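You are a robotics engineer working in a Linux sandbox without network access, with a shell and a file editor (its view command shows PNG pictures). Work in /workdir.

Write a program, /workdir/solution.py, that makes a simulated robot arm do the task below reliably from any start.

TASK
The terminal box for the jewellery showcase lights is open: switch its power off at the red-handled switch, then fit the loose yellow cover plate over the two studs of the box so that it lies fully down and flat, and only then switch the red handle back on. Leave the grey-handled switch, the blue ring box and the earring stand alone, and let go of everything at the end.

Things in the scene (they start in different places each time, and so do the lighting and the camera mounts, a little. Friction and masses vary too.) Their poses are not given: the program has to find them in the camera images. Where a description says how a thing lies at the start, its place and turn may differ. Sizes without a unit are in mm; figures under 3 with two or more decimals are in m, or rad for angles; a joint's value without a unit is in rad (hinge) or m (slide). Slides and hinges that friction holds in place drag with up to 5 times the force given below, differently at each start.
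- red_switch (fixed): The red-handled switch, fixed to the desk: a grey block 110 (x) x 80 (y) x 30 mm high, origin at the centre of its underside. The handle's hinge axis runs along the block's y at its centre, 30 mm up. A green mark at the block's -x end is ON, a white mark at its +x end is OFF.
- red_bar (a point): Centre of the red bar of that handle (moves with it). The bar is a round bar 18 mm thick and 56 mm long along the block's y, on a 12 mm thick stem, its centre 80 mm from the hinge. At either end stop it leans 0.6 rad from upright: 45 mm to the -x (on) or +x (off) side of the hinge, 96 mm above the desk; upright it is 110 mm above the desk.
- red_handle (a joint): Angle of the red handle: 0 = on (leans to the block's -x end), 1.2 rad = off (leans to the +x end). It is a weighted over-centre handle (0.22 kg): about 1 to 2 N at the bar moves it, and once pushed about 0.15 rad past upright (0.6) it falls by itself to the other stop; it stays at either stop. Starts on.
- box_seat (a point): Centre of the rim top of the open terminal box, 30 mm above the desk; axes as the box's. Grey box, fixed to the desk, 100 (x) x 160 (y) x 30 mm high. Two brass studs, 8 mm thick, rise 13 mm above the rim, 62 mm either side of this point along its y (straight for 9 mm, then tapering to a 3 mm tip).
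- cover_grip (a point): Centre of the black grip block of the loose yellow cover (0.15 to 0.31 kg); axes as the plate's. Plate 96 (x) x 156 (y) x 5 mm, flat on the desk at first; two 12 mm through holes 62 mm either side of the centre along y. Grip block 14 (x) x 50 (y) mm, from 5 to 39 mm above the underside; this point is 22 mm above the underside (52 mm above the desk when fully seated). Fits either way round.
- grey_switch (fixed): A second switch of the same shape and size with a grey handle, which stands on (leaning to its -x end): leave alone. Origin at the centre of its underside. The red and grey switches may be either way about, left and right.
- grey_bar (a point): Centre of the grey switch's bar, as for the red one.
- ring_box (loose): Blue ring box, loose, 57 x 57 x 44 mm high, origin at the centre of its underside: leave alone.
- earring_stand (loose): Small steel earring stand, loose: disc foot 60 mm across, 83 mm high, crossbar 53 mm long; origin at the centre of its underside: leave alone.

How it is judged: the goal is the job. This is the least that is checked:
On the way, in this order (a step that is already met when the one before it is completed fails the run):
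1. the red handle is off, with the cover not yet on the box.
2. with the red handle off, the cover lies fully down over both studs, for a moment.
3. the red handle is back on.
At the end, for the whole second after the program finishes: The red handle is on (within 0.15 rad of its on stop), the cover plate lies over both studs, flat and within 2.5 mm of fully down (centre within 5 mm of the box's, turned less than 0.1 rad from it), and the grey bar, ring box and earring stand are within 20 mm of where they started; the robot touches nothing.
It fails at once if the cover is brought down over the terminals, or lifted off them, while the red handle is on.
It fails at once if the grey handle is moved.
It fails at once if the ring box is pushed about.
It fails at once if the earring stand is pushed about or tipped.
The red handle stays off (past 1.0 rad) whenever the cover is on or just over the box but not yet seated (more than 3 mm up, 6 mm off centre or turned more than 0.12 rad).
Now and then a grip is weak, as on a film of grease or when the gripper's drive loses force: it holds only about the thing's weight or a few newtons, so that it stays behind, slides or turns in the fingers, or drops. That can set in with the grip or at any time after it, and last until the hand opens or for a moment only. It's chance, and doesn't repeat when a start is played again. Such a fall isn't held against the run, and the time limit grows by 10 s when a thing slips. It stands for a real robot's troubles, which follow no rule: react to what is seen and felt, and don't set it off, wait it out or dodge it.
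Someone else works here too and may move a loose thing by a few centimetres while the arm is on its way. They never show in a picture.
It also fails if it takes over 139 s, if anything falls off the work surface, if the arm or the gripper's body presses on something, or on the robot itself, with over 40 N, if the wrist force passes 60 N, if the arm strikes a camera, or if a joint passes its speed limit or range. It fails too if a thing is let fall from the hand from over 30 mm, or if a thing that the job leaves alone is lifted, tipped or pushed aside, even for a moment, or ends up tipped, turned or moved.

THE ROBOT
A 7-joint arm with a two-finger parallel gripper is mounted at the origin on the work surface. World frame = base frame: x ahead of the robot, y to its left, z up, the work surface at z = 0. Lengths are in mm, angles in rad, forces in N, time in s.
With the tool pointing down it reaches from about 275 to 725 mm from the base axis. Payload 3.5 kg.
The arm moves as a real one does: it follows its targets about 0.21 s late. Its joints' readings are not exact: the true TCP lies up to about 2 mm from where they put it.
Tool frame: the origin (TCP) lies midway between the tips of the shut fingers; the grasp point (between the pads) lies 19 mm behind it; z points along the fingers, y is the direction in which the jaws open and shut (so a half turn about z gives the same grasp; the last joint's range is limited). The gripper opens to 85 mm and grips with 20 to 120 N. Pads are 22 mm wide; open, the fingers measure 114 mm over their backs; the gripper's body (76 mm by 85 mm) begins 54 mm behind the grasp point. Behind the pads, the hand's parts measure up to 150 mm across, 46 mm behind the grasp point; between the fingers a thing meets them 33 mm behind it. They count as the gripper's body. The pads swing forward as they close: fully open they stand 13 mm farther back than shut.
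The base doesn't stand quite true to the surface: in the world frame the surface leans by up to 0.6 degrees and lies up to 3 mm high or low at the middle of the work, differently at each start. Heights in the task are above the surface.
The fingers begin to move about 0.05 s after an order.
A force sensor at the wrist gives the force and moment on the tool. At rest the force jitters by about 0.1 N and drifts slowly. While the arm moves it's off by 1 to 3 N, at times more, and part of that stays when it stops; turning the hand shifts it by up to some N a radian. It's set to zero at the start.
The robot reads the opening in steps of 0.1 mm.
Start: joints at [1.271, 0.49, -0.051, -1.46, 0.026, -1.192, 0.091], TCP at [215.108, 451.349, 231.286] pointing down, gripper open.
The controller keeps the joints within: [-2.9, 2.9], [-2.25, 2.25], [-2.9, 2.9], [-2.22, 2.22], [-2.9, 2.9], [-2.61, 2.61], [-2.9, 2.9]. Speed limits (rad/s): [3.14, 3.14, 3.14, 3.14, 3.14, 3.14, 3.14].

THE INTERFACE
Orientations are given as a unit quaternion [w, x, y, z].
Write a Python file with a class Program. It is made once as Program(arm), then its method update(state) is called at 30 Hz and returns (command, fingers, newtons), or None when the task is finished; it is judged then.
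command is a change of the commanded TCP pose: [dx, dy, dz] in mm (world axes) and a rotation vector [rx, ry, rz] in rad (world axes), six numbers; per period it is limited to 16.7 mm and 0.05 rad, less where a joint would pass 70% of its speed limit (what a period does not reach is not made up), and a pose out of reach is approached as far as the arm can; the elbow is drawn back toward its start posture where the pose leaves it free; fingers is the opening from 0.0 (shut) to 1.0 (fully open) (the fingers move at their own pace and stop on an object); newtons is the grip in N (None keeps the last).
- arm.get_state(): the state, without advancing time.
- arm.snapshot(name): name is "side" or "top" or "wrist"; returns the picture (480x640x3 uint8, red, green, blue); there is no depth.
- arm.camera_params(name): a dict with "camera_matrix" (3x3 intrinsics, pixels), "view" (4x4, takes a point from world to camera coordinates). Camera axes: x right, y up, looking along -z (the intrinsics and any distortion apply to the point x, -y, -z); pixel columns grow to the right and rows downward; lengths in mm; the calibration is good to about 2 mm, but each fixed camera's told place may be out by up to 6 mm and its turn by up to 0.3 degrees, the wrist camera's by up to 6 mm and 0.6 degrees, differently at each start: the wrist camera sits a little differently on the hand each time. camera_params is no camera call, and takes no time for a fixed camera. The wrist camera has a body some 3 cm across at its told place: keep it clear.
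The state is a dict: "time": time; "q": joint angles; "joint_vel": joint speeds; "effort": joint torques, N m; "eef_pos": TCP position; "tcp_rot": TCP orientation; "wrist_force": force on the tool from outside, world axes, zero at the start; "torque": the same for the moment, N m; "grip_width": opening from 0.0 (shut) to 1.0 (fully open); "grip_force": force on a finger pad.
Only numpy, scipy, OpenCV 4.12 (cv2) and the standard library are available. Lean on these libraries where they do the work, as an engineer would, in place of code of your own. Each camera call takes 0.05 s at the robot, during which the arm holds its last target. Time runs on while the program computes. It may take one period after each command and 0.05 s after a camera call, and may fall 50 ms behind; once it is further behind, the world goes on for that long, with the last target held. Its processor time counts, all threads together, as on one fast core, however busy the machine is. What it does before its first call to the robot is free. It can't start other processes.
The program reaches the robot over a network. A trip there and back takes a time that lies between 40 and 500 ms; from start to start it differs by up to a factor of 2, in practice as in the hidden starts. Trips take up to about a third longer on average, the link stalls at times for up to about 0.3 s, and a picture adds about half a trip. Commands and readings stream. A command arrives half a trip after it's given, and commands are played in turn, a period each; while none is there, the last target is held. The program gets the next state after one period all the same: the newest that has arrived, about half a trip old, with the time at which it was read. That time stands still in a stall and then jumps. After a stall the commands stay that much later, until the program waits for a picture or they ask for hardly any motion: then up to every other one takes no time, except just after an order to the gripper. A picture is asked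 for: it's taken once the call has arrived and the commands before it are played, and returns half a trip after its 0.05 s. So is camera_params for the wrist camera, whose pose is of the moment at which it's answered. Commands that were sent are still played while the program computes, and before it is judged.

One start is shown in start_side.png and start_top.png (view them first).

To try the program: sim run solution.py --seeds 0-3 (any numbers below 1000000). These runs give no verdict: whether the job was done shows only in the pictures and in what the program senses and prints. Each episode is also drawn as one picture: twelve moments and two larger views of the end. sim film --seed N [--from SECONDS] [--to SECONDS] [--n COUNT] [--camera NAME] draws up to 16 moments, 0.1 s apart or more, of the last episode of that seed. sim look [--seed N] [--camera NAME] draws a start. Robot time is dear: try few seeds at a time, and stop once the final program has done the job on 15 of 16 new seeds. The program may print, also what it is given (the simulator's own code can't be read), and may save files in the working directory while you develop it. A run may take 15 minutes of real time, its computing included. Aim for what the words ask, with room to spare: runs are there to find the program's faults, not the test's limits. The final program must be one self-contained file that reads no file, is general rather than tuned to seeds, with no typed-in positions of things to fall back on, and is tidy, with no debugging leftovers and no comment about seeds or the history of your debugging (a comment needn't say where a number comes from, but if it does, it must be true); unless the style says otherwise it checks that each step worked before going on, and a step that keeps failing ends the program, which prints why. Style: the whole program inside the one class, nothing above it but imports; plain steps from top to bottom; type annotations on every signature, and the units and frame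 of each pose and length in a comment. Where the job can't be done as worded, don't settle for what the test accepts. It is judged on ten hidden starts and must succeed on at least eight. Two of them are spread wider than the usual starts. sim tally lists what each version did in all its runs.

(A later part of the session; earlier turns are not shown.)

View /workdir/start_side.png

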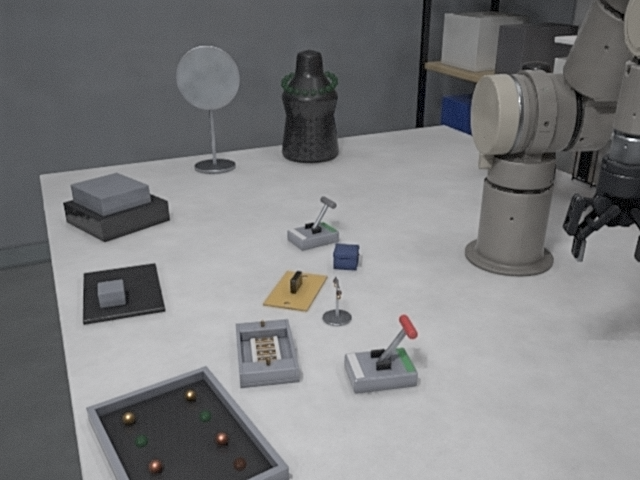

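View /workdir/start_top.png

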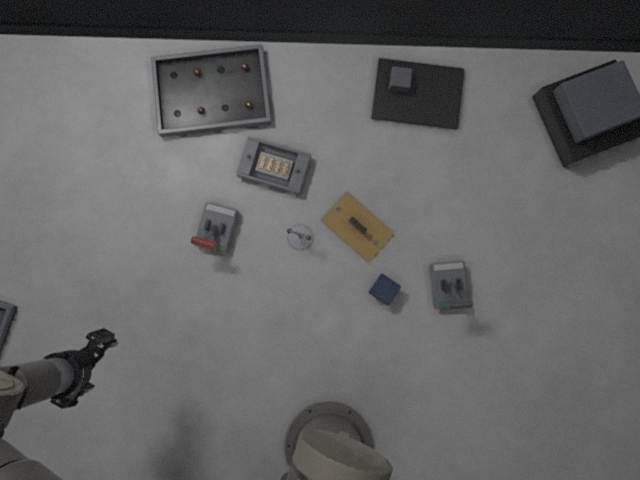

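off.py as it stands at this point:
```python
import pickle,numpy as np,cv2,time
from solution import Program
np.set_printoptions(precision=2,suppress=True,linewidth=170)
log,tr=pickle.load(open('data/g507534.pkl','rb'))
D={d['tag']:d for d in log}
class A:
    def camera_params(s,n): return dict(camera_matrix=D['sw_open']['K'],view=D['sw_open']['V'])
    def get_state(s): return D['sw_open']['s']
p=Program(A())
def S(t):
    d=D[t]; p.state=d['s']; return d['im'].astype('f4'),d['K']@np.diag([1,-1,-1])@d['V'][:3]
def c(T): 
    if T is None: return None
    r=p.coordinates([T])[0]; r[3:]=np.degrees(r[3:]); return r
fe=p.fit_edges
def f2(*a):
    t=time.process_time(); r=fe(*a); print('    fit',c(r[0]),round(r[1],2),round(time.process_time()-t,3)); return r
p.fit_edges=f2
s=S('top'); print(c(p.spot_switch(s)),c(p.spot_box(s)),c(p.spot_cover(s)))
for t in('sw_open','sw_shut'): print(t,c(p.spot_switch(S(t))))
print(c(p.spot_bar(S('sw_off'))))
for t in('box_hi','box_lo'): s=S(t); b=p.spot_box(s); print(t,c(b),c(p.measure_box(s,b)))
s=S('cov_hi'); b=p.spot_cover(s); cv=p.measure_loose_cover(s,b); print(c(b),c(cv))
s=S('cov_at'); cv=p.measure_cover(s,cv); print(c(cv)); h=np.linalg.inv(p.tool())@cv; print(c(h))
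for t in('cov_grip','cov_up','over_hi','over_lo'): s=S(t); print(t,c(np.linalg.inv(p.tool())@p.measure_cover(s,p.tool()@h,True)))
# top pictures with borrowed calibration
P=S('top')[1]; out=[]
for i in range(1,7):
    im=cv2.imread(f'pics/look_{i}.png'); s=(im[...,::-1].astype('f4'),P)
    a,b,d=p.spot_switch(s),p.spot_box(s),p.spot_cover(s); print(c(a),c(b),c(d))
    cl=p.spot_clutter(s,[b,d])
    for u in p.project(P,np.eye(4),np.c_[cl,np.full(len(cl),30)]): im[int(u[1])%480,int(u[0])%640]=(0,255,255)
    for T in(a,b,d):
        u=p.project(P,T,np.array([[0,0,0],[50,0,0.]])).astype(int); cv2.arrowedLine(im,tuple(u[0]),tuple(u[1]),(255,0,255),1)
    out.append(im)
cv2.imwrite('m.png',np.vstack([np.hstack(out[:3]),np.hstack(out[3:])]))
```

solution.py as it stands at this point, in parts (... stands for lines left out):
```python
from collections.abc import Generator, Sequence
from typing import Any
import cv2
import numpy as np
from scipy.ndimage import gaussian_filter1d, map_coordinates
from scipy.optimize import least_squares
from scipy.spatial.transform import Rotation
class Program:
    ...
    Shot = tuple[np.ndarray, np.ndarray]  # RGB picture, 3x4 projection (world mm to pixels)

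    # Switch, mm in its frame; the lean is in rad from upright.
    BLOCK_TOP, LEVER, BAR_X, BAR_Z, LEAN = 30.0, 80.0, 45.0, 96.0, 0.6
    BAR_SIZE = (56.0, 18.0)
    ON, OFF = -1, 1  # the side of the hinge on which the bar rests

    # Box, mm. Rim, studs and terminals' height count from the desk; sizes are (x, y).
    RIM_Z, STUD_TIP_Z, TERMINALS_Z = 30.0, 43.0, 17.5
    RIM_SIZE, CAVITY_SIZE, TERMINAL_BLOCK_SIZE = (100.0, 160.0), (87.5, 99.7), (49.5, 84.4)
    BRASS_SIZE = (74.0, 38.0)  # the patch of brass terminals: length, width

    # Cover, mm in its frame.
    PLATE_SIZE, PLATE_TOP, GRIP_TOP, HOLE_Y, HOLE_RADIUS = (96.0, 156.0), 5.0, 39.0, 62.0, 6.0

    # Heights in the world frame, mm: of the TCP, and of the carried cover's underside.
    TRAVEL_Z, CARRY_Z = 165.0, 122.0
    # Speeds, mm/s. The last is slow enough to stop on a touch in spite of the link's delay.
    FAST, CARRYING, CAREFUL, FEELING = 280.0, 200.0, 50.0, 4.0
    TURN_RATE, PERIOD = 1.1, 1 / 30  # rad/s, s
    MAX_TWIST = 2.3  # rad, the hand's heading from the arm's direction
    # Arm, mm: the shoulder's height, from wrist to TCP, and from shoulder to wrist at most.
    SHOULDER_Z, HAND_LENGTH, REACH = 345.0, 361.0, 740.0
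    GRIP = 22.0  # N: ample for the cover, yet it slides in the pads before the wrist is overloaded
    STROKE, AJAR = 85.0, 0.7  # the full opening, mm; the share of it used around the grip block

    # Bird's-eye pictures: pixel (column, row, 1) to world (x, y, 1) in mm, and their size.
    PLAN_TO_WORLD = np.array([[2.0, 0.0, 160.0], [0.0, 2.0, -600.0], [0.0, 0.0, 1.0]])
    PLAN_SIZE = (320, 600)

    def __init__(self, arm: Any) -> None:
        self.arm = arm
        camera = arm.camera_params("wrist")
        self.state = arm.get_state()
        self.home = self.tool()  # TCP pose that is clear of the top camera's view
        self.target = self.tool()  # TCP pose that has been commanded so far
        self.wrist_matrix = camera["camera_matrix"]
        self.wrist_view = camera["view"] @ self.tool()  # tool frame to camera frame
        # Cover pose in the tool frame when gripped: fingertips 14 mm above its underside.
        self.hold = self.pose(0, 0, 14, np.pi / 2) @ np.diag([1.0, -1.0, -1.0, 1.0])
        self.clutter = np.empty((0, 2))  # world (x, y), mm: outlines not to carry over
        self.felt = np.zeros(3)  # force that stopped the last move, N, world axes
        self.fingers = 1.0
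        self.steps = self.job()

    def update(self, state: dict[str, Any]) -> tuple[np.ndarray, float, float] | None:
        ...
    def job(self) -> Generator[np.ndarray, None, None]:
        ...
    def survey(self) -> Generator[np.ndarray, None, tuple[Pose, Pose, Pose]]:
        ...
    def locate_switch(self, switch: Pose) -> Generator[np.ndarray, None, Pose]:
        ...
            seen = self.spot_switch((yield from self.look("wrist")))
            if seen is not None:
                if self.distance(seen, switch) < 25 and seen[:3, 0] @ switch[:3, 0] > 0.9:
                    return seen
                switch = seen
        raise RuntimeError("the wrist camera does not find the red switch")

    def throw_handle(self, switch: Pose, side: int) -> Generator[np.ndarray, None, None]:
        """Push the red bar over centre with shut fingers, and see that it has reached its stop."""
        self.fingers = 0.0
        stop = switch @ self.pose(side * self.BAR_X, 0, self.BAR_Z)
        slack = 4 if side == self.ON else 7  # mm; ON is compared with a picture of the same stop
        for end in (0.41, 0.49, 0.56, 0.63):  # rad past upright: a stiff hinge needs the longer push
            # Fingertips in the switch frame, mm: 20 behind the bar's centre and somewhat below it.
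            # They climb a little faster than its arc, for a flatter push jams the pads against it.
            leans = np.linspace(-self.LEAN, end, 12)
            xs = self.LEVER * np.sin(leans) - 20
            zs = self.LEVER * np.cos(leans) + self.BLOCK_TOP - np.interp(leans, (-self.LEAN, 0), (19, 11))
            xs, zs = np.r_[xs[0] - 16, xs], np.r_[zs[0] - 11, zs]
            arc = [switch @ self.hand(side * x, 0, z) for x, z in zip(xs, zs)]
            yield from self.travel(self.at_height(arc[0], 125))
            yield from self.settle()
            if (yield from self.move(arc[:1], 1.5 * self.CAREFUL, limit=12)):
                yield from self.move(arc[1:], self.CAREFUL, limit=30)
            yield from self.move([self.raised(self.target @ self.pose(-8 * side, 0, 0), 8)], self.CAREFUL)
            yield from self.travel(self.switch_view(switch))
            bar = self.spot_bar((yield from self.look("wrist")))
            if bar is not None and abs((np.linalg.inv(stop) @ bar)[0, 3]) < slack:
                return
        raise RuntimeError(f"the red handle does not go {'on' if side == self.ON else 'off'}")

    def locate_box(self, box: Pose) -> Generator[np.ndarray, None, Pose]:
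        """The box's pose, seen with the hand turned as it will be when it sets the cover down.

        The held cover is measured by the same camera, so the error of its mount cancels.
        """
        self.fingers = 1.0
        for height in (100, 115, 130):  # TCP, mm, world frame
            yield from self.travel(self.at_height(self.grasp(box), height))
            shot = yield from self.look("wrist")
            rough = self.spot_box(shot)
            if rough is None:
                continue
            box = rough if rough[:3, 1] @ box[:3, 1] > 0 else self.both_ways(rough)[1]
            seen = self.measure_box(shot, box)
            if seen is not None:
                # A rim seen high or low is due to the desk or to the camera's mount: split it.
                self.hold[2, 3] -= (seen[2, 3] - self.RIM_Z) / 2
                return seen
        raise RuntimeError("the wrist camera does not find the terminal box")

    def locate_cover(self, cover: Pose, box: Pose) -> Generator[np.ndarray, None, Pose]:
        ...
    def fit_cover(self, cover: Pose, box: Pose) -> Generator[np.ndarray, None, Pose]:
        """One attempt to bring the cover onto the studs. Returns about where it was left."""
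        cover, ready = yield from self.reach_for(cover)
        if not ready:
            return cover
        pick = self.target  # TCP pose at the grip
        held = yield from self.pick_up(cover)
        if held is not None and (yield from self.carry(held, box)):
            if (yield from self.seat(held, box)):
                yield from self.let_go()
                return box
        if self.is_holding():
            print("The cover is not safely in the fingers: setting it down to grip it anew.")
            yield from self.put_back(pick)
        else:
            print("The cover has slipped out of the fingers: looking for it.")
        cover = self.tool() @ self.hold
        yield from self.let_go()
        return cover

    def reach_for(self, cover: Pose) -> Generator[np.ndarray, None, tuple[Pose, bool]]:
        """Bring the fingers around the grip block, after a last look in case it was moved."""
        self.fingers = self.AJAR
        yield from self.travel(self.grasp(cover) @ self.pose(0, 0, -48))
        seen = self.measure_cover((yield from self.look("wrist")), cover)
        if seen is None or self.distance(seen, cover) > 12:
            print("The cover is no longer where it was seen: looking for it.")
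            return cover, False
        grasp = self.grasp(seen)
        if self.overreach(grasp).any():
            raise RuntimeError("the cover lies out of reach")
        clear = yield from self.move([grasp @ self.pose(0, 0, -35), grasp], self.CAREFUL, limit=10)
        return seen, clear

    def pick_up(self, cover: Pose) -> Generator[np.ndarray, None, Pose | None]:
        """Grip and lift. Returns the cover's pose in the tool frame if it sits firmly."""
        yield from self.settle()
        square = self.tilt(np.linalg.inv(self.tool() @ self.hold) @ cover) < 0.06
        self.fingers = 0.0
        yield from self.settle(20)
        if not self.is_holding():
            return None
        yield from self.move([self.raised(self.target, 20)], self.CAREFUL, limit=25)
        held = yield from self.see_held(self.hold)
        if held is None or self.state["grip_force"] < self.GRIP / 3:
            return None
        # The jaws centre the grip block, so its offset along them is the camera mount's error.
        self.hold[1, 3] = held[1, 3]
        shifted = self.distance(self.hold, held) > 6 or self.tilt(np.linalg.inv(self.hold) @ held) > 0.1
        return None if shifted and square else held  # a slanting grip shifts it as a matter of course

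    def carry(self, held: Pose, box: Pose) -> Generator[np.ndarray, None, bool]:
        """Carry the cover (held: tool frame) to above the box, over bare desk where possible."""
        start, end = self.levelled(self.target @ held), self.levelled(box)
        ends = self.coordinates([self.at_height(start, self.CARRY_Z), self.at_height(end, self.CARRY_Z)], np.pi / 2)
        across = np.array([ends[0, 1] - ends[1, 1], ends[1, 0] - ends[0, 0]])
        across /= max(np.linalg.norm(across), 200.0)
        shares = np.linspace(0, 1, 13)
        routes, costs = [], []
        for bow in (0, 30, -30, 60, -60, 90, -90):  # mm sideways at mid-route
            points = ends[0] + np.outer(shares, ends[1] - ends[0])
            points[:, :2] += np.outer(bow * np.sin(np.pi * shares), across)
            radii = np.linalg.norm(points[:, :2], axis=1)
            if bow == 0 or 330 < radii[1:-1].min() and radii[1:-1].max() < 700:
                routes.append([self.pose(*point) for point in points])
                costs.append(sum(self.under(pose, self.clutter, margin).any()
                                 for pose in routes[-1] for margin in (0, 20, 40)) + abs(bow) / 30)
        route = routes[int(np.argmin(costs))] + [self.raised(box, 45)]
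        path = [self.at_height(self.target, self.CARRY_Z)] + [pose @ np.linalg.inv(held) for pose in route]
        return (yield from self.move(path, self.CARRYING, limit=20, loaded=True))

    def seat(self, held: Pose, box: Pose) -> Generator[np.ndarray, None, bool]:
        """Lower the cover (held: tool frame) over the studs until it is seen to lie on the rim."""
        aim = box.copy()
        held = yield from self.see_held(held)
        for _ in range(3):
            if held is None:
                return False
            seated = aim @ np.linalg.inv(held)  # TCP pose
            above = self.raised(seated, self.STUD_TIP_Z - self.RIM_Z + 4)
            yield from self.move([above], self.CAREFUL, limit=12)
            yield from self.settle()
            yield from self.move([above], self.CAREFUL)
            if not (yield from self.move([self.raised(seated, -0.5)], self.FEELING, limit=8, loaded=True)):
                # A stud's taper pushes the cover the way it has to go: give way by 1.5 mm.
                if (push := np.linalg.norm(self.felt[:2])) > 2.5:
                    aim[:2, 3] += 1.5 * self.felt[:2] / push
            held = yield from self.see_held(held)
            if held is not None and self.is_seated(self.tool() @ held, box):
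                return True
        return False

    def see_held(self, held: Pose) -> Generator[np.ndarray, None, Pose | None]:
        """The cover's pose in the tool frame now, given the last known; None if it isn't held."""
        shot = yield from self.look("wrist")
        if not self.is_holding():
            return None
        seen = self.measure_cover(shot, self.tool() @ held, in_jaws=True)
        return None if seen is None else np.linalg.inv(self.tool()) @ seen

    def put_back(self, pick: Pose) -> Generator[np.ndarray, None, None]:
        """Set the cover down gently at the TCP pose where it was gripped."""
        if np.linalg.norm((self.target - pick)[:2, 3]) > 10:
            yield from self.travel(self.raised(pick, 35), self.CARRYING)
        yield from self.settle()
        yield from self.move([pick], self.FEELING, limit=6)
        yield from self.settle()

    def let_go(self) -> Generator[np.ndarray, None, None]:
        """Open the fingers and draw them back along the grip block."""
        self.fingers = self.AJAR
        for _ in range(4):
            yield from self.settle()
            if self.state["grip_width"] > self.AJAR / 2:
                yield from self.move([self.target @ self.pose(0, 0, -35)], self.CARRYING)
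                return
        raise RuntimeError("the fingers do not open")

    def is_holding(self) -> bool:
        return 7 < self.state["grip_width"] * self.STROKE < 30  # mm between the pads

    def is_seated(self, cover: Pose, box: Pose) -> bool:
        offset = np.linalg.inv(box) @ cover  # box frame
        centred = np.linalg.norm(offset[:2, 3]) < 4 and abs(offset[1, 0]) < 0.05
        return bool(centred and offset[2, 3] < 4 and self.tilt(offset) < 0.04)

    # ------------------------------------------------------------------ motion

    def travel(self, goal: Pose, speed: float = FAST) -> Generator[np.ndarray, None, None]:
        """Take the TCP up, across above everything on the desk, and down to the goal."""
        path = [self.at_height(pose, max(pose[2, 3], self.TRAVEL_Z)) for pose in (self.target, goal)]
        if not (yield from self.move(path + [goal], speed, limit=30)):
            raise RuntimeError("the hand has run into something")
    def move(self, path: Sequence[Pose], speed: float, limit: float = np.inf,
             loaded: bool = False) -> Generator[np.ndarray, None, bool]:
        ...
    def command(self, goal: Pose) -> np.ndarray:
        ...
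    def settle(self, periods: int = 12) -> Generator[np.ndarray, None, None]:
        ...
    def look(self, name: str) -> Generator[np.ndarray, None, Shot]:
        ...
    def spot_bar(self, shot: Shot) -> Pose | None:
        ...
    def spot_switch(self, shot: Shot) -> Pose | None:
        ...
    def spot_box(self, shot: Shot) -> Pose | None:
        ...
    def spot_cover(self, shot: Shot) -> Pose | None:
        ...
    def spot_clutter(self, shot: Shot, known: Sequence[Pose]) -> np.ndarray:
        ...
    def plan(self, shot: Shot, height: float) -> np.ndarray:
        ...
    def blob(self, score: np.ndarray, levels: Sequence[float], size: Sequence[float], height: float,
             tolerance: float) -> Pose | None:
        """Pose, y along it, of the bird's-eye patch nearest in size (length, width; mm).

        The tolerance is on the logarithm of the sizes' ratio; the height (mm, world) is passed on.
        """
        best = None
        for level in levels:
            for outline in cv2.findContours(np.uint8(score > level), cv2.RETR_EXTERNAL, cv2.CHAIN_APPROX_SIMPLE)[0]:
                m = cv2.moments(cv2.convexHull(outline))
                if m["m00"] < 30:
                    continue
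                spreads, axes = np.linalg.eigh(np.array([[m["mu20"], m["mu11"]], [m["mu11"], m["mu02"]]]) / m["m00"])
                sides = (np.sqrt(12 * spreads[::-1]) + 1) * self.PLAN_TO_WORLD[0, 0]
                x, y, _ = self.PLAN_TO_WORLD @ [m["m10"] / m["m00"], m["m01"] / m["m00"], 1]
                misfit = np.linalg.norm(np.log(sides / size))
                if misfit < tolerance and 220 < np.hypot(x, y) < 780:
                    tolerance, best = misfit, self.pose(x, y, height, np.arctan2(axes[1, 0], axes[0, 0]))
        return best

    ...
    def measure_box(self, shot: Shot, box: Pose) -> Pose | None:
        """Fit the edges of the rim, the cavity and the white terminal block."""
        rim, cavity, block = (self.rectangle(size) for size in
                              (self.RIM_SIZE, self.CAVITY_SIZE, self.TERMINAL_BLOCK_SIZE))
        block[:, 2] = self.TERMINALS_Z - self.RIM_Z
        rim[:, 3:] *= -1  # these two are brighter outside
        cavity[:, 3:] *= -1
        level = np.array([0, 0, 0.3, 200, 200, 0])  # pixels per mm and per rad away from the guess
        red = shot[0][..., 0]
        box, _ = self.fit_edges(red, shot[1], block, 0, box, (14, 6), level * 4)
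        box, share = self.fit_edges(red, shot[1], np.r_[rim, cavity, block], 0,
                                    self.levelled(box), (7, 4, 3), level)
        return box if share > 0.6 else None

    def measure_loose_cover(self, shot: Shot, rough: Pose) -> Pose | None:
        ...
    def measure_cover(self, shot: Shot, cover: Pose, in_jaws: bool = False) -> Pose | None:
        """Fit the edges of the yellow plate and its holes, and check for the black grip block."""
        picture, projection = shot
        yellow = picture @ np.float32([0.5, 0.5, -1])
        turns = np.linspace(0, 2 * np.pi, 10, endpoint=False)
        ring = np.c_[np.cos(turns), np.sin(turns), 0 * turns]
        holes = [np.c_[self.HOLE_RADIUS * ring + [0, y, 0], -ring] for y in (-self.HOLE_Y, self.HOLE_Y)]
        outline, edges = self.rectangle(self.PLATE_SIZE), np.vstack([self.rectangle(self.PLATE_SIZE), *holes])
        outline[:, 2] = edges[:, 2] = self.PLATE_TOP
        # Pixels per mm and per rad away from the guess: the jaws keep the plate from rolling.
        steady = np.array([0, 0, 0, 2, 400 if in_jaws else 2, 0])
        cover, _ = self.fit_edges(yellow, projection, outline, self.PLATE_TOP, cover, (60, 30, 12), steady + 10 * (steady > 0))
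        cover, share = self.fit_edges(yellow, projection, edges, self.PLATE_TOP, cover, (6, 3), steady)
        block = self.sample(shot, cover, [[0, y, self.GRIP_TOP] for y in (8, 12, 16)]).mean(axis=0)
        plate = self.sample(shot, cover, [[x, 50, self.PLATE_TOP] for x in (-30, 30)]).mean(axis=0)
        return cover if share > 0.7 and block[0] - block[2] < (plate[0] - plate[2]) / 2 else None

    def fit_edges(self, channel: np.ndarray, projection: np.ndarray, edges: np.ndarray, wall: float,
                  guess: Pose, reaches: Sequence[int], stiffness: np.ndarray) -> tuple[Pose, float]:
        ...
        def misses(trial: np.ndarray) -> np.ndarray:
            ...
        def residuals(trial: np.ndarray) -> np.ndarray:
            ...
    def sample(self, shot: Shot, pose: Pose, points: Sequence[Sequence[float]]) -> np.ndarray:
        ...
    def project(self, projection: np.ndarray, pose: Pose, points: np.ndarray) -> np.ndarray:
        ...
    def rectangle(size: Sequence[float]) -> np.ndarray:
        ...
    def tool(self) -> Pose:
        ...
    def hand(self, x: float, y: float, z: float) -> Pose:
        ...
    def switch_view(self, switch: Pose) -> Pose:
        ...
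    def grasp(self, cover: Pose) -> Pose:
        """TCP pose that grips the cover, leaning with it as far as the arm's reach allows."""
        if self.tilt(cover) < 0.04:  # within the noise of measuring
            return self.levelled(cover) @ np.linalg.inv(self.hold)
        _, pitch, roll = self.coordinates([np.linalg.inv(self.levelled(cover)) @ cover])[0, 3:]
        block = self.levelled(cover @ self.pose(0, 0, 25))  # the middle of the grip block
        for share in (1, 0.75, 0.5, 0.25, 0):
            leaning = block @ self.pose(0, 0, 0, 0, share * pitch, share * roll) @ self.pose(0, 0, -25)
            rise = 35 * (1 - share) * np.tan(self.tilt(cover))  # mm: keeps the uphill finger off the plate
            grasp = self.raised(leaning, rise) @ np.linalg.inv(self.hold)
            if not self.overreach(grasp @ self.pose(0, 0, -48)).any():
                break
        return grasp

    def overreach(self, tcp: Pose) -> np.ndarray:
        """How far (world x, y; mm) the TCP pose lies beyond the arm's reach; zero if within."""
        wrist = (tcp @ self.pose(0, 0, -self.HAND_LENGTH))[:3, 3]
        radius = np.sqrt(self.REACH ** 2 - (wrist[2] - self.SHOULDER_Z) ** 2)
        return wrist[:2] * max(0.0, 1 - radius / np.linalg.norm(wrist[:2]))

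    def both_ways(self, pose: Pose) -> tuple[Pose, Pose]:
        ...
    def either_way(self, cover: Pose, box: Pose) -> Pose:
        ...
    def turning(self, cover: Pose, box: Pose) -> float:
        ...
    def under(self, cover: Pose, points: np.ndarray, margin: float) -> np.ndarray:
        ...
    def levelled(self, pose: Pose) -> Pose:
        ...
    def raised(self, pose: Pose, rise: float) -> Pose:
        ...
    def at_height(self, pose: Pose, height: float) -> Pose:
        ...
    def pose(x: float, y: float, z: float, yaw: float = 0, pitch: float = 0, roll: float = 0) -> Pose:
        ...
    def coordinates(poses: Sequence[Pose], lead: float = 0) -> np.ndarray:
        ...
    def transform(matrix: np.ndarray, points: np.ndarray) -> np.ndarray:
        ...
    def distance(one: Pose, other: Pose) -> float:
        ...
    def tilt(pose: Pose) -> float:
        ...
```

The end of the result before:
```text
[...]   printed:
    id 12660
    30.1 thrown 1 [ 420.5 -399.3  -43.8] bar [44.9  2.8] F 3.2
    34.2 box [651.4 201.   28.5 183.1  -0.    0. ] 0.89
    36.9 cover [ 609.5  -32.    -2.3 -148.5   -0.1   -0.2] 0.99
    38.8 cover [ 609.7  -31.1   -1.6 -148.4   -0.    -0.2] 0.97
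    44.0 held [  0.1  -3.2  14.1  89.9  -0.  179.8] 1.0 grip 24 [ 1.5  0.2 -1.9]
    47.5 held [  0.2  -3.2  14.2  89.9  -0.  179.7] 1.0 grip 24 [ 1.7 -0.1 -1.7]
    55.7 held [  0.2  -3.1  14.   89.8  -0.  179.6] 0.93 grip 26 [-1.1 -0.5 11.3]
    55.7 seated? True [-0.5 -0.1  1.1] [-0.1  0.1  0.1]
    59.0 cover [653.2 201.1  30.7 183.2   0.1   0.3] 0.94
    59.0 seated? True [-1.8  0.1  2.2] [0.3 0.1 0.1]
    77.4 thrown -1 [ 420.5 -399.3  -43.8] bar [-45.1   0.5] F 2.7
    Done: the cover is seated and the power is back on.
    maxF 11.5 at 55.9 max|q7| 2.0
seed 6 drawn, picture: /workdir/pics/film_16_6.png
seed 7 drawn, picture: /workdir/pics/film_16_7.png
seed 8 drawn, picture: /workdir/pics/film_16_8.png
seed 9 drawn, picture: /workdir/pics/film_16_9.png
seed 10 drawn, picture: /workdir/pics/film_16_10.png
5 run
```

```bash
cd /workdir; python3 - <<'E'
s=open('solution.py').read()
def R(a,b):
    global s
    assert s.count(a)==1,a
    s=s.replace(a,b)
def B(a,b,new):
    global s
    i=s.index(a); j=s.index(b,i); s=s[:i]+new+s[j:]
R("PLAN_SIZE = (320, 600)","PLAN_SIZE = (370, 600)")
R("220 < np.hypot(x, y) < 780:","220 < np.hypot(x, y) < 820:  # mm from the base axis")
R("""        self.clutter = np.empty""","""        self.held = self.hold.copy()  # cover pose in the tool frame as last seen there
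        self.clutter = np.empty""")
R("""    TRAVEL_Z, CARRY_Z = 165.0, 122.0
""","""    TRAVEL_Z, CARRY_Z = 165.0, 122.0
    STANDOFF = 48.0  # mm back from the grip along the tool's z: the fingertips clear the block
""")
R("""    # Box, mm. Rim, studs and terminals' height count from the desk; sizes are (x, y).
    RIM_Z, STUD_TIP_Z, TERMINALS_Z = 30.0, 43.0, 17.5""","""    # Box, mm: heights above the desk, and sizes (x, y) in its frame.
    RIM_Z, TERMINALS_Z = 30.0, 17.5""")
B("    def throw_handle(","    def locate_box(",'''    def throw_handle(self, switch: Pose, side: int) -> Generator[np.ndarray, None, None]:
        """Push the red bar over centre with shut fingers, and see that it has reached its stop."""
        self.fingers = 0.0
        slack = 4 if side == self.ON else 7  # mm; ON is compared with a picture of the same stop
        end = 0.41  # rad past upright
        for _ in range(4):
            # Fingertips in the switch frame, mm: 20 behind the bar's centre and somewhat below it.
            # They climb a little faster than its arc, for a flatter push jams the pads against it.
            leans = np.linspace(-self.LEAN, end, 12)
            xs = self.LEVER * np.sin(leans) - 20
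            zs = self.LEVER * np.cos(leans) + self.BLOCK_TOP - np.interp(leans, (-self.LEAN, 0), (19, 11))
            xs, zs = np.r_[xs[0] - 16, xs], np.r_[zs[0] - 11, zs]  # with a run-up
            arc = [switch @ self.hand(side * x, 0, z) for x, z in zip(xs, zs)]
            yield from self.travel(self.at_height(arc[0], 125))
            yield from self.settle()
            if (yield from self.move(arc[:1], 1.5 * self.CAREFUL, limit=12)):
                yield from self.move(arc[1:], self.CAREFUL, limit=30)
            clear = self.target @ self.pose(-8 * side, 0, -8)  # back and up; mm, tool frame
            yield from self.move([clear], self.CAREFUL)
            yield from self.travel(self.switch_view(switch))
            bar = self.spot_bar((yield from self.look("wrist")))
            if bar is None:
                continue
            short = self.BAR_X - side * (np.linalg.inv(switch) @ bar)[0, 3]  # mm along the switch's x
            if abs(short) < slack:
                return
            if 0 < short < 30:  # a stiff hinge stays where it is left: push that much farther
                end += (short - 1) / 100
        raise RuntimeError(f"the red handle does not go {'on' if side == self.ON else 'off'}")

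''')
B("        pick = self.target  # TCP","    def let_go(",'''        pick = self.target  # TCP pose at the grip
        if (yield from self.pick_up(cover)) and (yield from self.carry(box)) and (yield from self.seat(box)):
            yield from self.let_go()
            return box
        if self.is_holding():
            print("The cover is not safely in the fingers: setting it down to grip it anew.")
            yield from self.put_back(pick)
        else:
            print("The cover has slipped out of the fingers: looking for it.")
        cover = self.tool() @ self.hold
        yield from self.let_go()
        return cover

    def reach_for(self, cover: Pose) -> Generator[np.ndarray, None, tuple[Pose, bool]]:
        """Bring the fingers around the grip block, after a last look in case it was moved.

        Returns the cover's pose, and whether the fingers got there.
        """
        self.fingers = self.AJAR
        yield from self.travel(self.grasp(cover) @ self.pose(0, 0, -self.STANDOFF))
        seen = self.measure_cover((yield from self.look("wrist")), cover)
        if seen is None or self.distance(seen, cover) > 12:  # mm
            print("The cover is no longer where it was seen: looking for it.")
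            return cover, False
        grasp = self.grasp(seen)
        if self.overreach(grasp).any():
            raise RuntimeError("the cover lies out of reach")
        lined_up = grasp @ self.pose(0, 0, -35)  # mm, tool frame
        return seen, (yield from self.move([lined_up, grasp], self.CAREFUL, limit=10))

    def pick_up(self, cover: Pose) -> Generator[np.ndarray, None, bool]:
        """Grip the cover, lift it 20 mm, and see that it has come along."""
        yield from self.settle()
        square = self.tilt(np.linalg.inv(self.tool() @ self.hold) @ cover) < 0.06  # rad
        self.fingers, self.held = 0.0, self.hold.copy()
        yield from self.settle(20)
        if not self.is_holding():
            return False
        yield from self.move([self.raised(self.target, 20)], self.CAREFUL, limit=25)
        if not (yield from self.see_held()) or self.state["grip_force"] < self.GRIP / 3:
            return False
        # The jaws centre the grip block, so its offset along them is the camera mount's error.
        self.hold[1, 3] = self.held[1, 3]
        shift = np.linalg.inv(self.hold) @ self.held  # cover frame; mm and rad
        # A slanting grip shifts the cover as a matter of course.
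        return not square or (np.linalg.norm(shift[:3, 3]) < 6 and self.tilt(shift) < 0.1)

    def carry(self, box: Pose) -> Generator[np.ndarray, None, bool]:
        """Carry the cover to 45 mm above the rim, over bare desk where possible."""
        start, end = self.coordinates([self.at_height(self.levelled(pose), self.CARRY_Z)
                                       for pose in (self.target @ self.held, box)], np.pi / 2)
        across = np.array([start[1] - end[1], end[0] - start[0]])  # world (x, y)
        across /= max(np.linalg.norm(across), 200.0)  # a route under 200 mm bows less
        shares = np.linspace(0, 1, 13)
        routes, costs = [], []
        for bow in (0, 30, -30, 60, -60, 90, -90):  # mm sideways at mid-route
            points = start + np.outer(shares, end - start)
            points[:, :2] += np.outer(bow * np.sin(np.pi * shares), across)
            radii = np.linalg.norm(points[1:-1, :2], axis=1)  # mm from the base axis
            if bow == 0 or (radii.min() > 330 and radii.max() < 700):
                routes.append([self.pose(*point) for point in points])
                costs.append(sum(self.under(pose, self.clutter, margin).any()
                                 for pose in routes[-1] for margin in (0, 20, 40)) + abs(bow) / 30)
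        route = routes[int(np.argmin(costs))] + [self.raised(box, 45)]  # cover poses
        path = [pose @ np.linalg.inv(self.held) for pose in route]  # TCP poses
        lifted = self.at_height(self.target, path[0][2, 3])
        return (yield from self.move([lifted, *path], self.CARRYING, limit=20, loaded=True))

    def seat(self, box: Pose) -> Generator[np.ndarray, None, bool]:
        """Lower the cover over the studs until it is seen to lie on the rim."""
        aim = box.copy()
        if not (yield from self.see_held()):
            return False
        # Feel the way from high enough that emptied fingers would stop short of the grip block.
        for height in (36, 18, 18):  # mm above the rim
            seated = aim @ np.linalg.inv(self.held)  # TCP pose
            yield from self.move([self.raised(seated, height)], self.CAREFUL, limit=12, loaded=True)
            yield from self.settle()
            descent = [self.raised(seated, rise) for rise in (height - 2, -0.5)]  # mm above the rim
            if not (yield from self.move(descent, self.FEELING, limit=8, loaded=True)):
                # A stud's taper pushes the cover the way it has to go: give way by 1.5 mm.
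                if (push := np.linalg.norm(self.felt[:2])) > 2.5:
                    aim[:2, 3] += 1.5 * self.felt[:2] / push
            if not (yield from self.see_held()):
                return False
            if self.is_seated(self.tool() @ self.held, box):
                return True
        return False

    def see_held(self) -> Generator[np.ndarray, None, bool]:
        """Measure the cover's pose in the tool frame; False if it is not seen in the fingers."""
        shot = yield from self.look("wrist")
        seen = self.measure_cover(shot, self.tool() @ self.held, in_jaws=True) if self.is_holding() else None
        if seen is not None:
            self.held = np.linalg.inv(self.tool()) @ seen
        return seen is not None

    def put_back(self, pick: Pose) -> Generator[np.ndarray, None, None]:
        """Set the cover down gently where it was gripped (pick: the TCP pose then)."""
        down = self.raised(pick, max(0.0, self.held[2, 3] - self.hold[2, 3] - 2))  # it may hang lower now
        if np.linalg.norm((self.target - pick)[:2, 3]) > 10:  # mm
            yield from self.travel(self.raised(down, 35), self.CARRYING)
            yield from self.settle()
        yield from self.move([down], self.FEELING, limit=6, loaded=True)
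        yield from self.settle()

''')
R("yield from self.move([self.target @ self.pose(0, 0, -35)], self.CARRYING)","yield from self.move([self.target @ self.pose(0, 0, -self.STANDOFF)], self.CARRYING)")
B("        offset = np.linalg.inv(box) @ cover","    # ------------------------------------------------------------------ motion",'''        """Whether the cover is over the box, flat and down: a stud off its hole would prop it up."""
        offset = np.linalg.inv(box) @ cover  # box frame; mm and rad
        centred = np.linalg.norm(offset[:2, 3]) < 5 and abs(offset[1, 0]) < 0.06
        return bool(centred and offset[2, 3] < 4 and self.tilt(offset) < 0.04)

''')
B('        """TCP pose that grips the cover, leaning','    def overreach','''        """TCP pose that grips the cover: square to it, or leaning toward the base to gain reach."""
        if self.tilt(cover) < 0.04:  # rad, within the noise of measuring
            cover = self.levelled(cover)
        block = cover @ self.pose(0, 0, 25)  # the middle of the grip block; mm, cover frame
        axis = np.array([block[1, 3], -block[0, 3], 0]) / np.linalg.norm(block[:2, 3])  # world
        for lean in np.linspace(0, 0.4, 21):  # rad
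            leaning = self.raised(block, 35 * np.tan(lean))  # keeps the lower finger off the plate
            leaning[:3, :3] = Rotation.from_rotvec(lean * axis).as_matrix() @ block[:3, :3]
            grasp = leaning @ self.pose(0, 0, -25) @ np.linalg.inv(self.hold)
            if not self.overreach(grasp @ self.pose(0, 0, -self.STANDOFF)).any():
                break
        return grasp

''')
R("return box if share > 0.6 else None","return box if share > 0.5 else None")
B("        outline, edges = self.rectangle(self.PLATE_SIZE), np.vstack","        block = self.sample(",'''        outline = self.rectangle(self.PLATE_SIZE)
        edges = np.vstack([outline, *holes])
        outline[:, 2] = edges[:, 2] = self.PLATE_TOP
        # Pixels per mm and per rad away from the guess: the jaws keep the plate from rolling.
        steady = np.array([0, 0, 0, 2, 400 if in_jaws else 2, 0])
        cover, _ = self.fit_edges(yellow, projection, outline, self.PLATE_TOP, cover, (60, 30, 12), 5 * steady)
        cover, share = self.fit_edges(yellow, projection, edges, self.PLATE_TOP, cover, (6, 3), steady)
        # Colours on the top of the grip block and on the plate; mm, cover frame.
''')
open('solution.py','w').write(s)
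E
sed -i 's/def seat(s,held,box)/def seat(s,box)/; s/super().seat(held,/super().seat(/; s/inv(held)/inv(s.held)/' askew.txt askew2.txt miss.txt
for s in $(seq 100 139); do sim look --seed $s --camera top; done | awk '{print $2}' > looks.txt
cat > off2.py <<'E'
exec(open('off.py').read().split("s=S('top'); print")[0])
P=S('top')[1]; out=[]
for f in open('looks.txt').read().split():
    im=cv2.imread(f); s=(im[...,::-1].astype('f4'),P)
    r=p.spot_switch(s),p.spot_box(s),p.spot_cover(s); print(*[None if T is None else (c(T)[[0,1,3]].round(),round(np.hypot(*T[:2,3]))) for T in r])
    for T in r:
        if T is None: continue
        u=p.project(P,T,np.array([[0,0,0],[70,0,0.]])).astype(int); cv2.arrowedLine(im,tuple(u[0]),tuple(u[1]),(255,0,255),1)
    out.append(im[110:330,130:510])
cv2.imwrite('m.png',np.vstack([np.hstack(out[i:i+5]) for i in range(0,40,5)]))
E
python3 off2.py
```

View /workdir/m.png

```text
(array([ 510., -393.,  -14.]), 644) (array([ 530.,  -90., -175.]), 538) (array([683.,  66., -72.]), 687)
(array([467., 322.,   1.]), 567) (array([427., 343., 179.]), 548) (array([ 655., -145., -185.]), 671)
None (array([604., 252., 189.]), 654) (array([ 578., -123., -171.]), 591)
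(array([406., 340.,  17.]), 530) (array([ 660.,  -97., -182.]), 667) (array([ 728.,  105., -100.]), 736)
(array([ 566., -339.,  -26.]), 660) (array([ 681., -168., -173.]), 701) (array([ 651.,   91., -108.]), 658)
(array([ 491., -252.,   -6.]), 552) (array([ 452., -265., -185.]), 524) (array([ 682., -126., -179.]), 693)
(array([396., 363.,  -5.]), 537) (array([ 637.,  172., -163.]), 660) (array([566., -38., -67.]), 567)
(array([ 434., -340.,    9.]), 551) (array([ 567., -172.,  163.]), 592) (array([ 555.,  157., -135.]), 577)
(array([ 423., -221.,  -26.]), 477) (array([ 608., -114., -186.]), 619) (array([657., 123., 169.]), 668)
(array([422., 310., -26.]), 524) (array([ 702., -143., -178.]), 716) (array([576., 173., 158.]), 602)
(array([391., 296.,  -8.]), 490) (array([346., 322., 172.]), 472) (array([579.,  18., -73.]), 580)
(array([ 394., -310.,   19.]), 501) (array([563., 216., 165.]), 603) (array([ 548.,  -71., -108.]), 553)
(array([ 526., -310.,   -3.]), 610) (array([ 575.,  -89., -166.]), 582) (array([570., 224., -92.]), 612)
(array([ 327., -355.,    7.]), 483) (array([584.,  25., 171.]), 585) (array([ 680., -189., -172.]), 706)
(array([455., 219.,  -0.]), 505) (array([733.,  11., 179.]), 733) (array([ 635., -285.,  -82.]), 695)
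None (array([702.,  65., 178.]), 705) (array([ 608., -152., -119.]), 627)
None (array([666., 250., 197.]), 711) (array([ 655., -240., -164.]), 697)
(array([ 564., -380.,    2.]), 680) (array([561., -14., 162.]), 561) (array([ 542.,  217., -155.]), 584)
(array([411., 285.,  14.]), 500) (array([678.,  93., 188.]), 685) (array([ 620., -114., -138.]), 630)
(array([ 370., -317.,  -43.]), 487) (array([667., 200., 170.]), 696) (array([ 628., -243., -189.]), 673)
(array([ 423., -427.,  -23.]), 601) (array([673., 171., 174.]), 694) (array([ 562.,  -51., -110.]), 564)
(array([ 364., -342.,   -7.]), 499) (array([ 701.,   51., -166.]), 703) (array([ 560.,  -48., -134.]), 562)
(array([ 516., -350.,  -36.]), 624) (array([578., 140., 185.]), 595) (array([ 656., -205.,  -75.]), 687)
(array([502., 227., -28.]), 551) (array([676., 263., 190.]), 725) (array([ 649., -176., -168.]), 673)
(array([558., 386.,  -4.]), 678) (array([ 642.,  109., -164.]), 652) (array([ 693.,  -85., -117.]), 698)
(array([ 492., -307.,  -14.]), 580) (array([680., 128., 172.]), 692) (array([ 649., -138., -187.]), 664)
(array([ 364., -299.,   -0.]), 471) (array([ 573., -174., -194.]), 599) (array([681., 215., 161.]), 715)
(array([ 481., -368.,   26.]), 606) (array([635., 280., 195.]), 694) (array([522., -92., -80.]), 530)
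(array([451., 318.,  -5.]), 552) (array([683., 131., 190.]), 696) (array([ 666., -111., -164.]), 675)
(array([344., 295.,  43.]), 453) (array([543.,  58., 165.]), 546) (array([ 602., -204.,  -84.]), 636)
(array([568., 372., -25.]), 679) (array([632., 168., 185.]), 654) (array([594., -86., -53.]), 600)
(array([ 529., -213.,   -6.]), 570) (array([684., 100., 186.]), 691) (array([ 569.,  -45., -111.]), 571)
(array([355., 289.,  18.]), 458) (array([653., 191., 171.]), 680) (array([ 605., -141., -183.]), 621)
(array([ 407., -402.,   -1.]), 572) (array([583.,  81., 171.]), 589) (array([ 523.,  -82., -108.]), 530)
(array([358., 385.,  20.]), 526) (array([313., 395., 199.]), 504) (array([ 721.,   79., -165.]), 726)
(array([ 458., -406.,   14.]), 612) (array([589., 163., 166.]), 612) (array([666., -48., -50.]), 668)
(array([ 409., -299.,    6.]), 507) (array([ 616., -191., -194.]), 645) (array([ 687.,  192., -153.]), 713)
(array([ 490., -321.,    4.]), 586) (array([ 664., -131., -170.]), 677) (array([664., 116., 186.]), 674)
(array([ 347., -296.,    1.]), 456) (array([579., 161., 169.]), 601) (array([545., -58., 165.]), 548)
(array([ 525., -401.,   -6.]), 661) (array([ 567., -214., -196.]), 606) (array([638., 165., 191.]), 659)
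```

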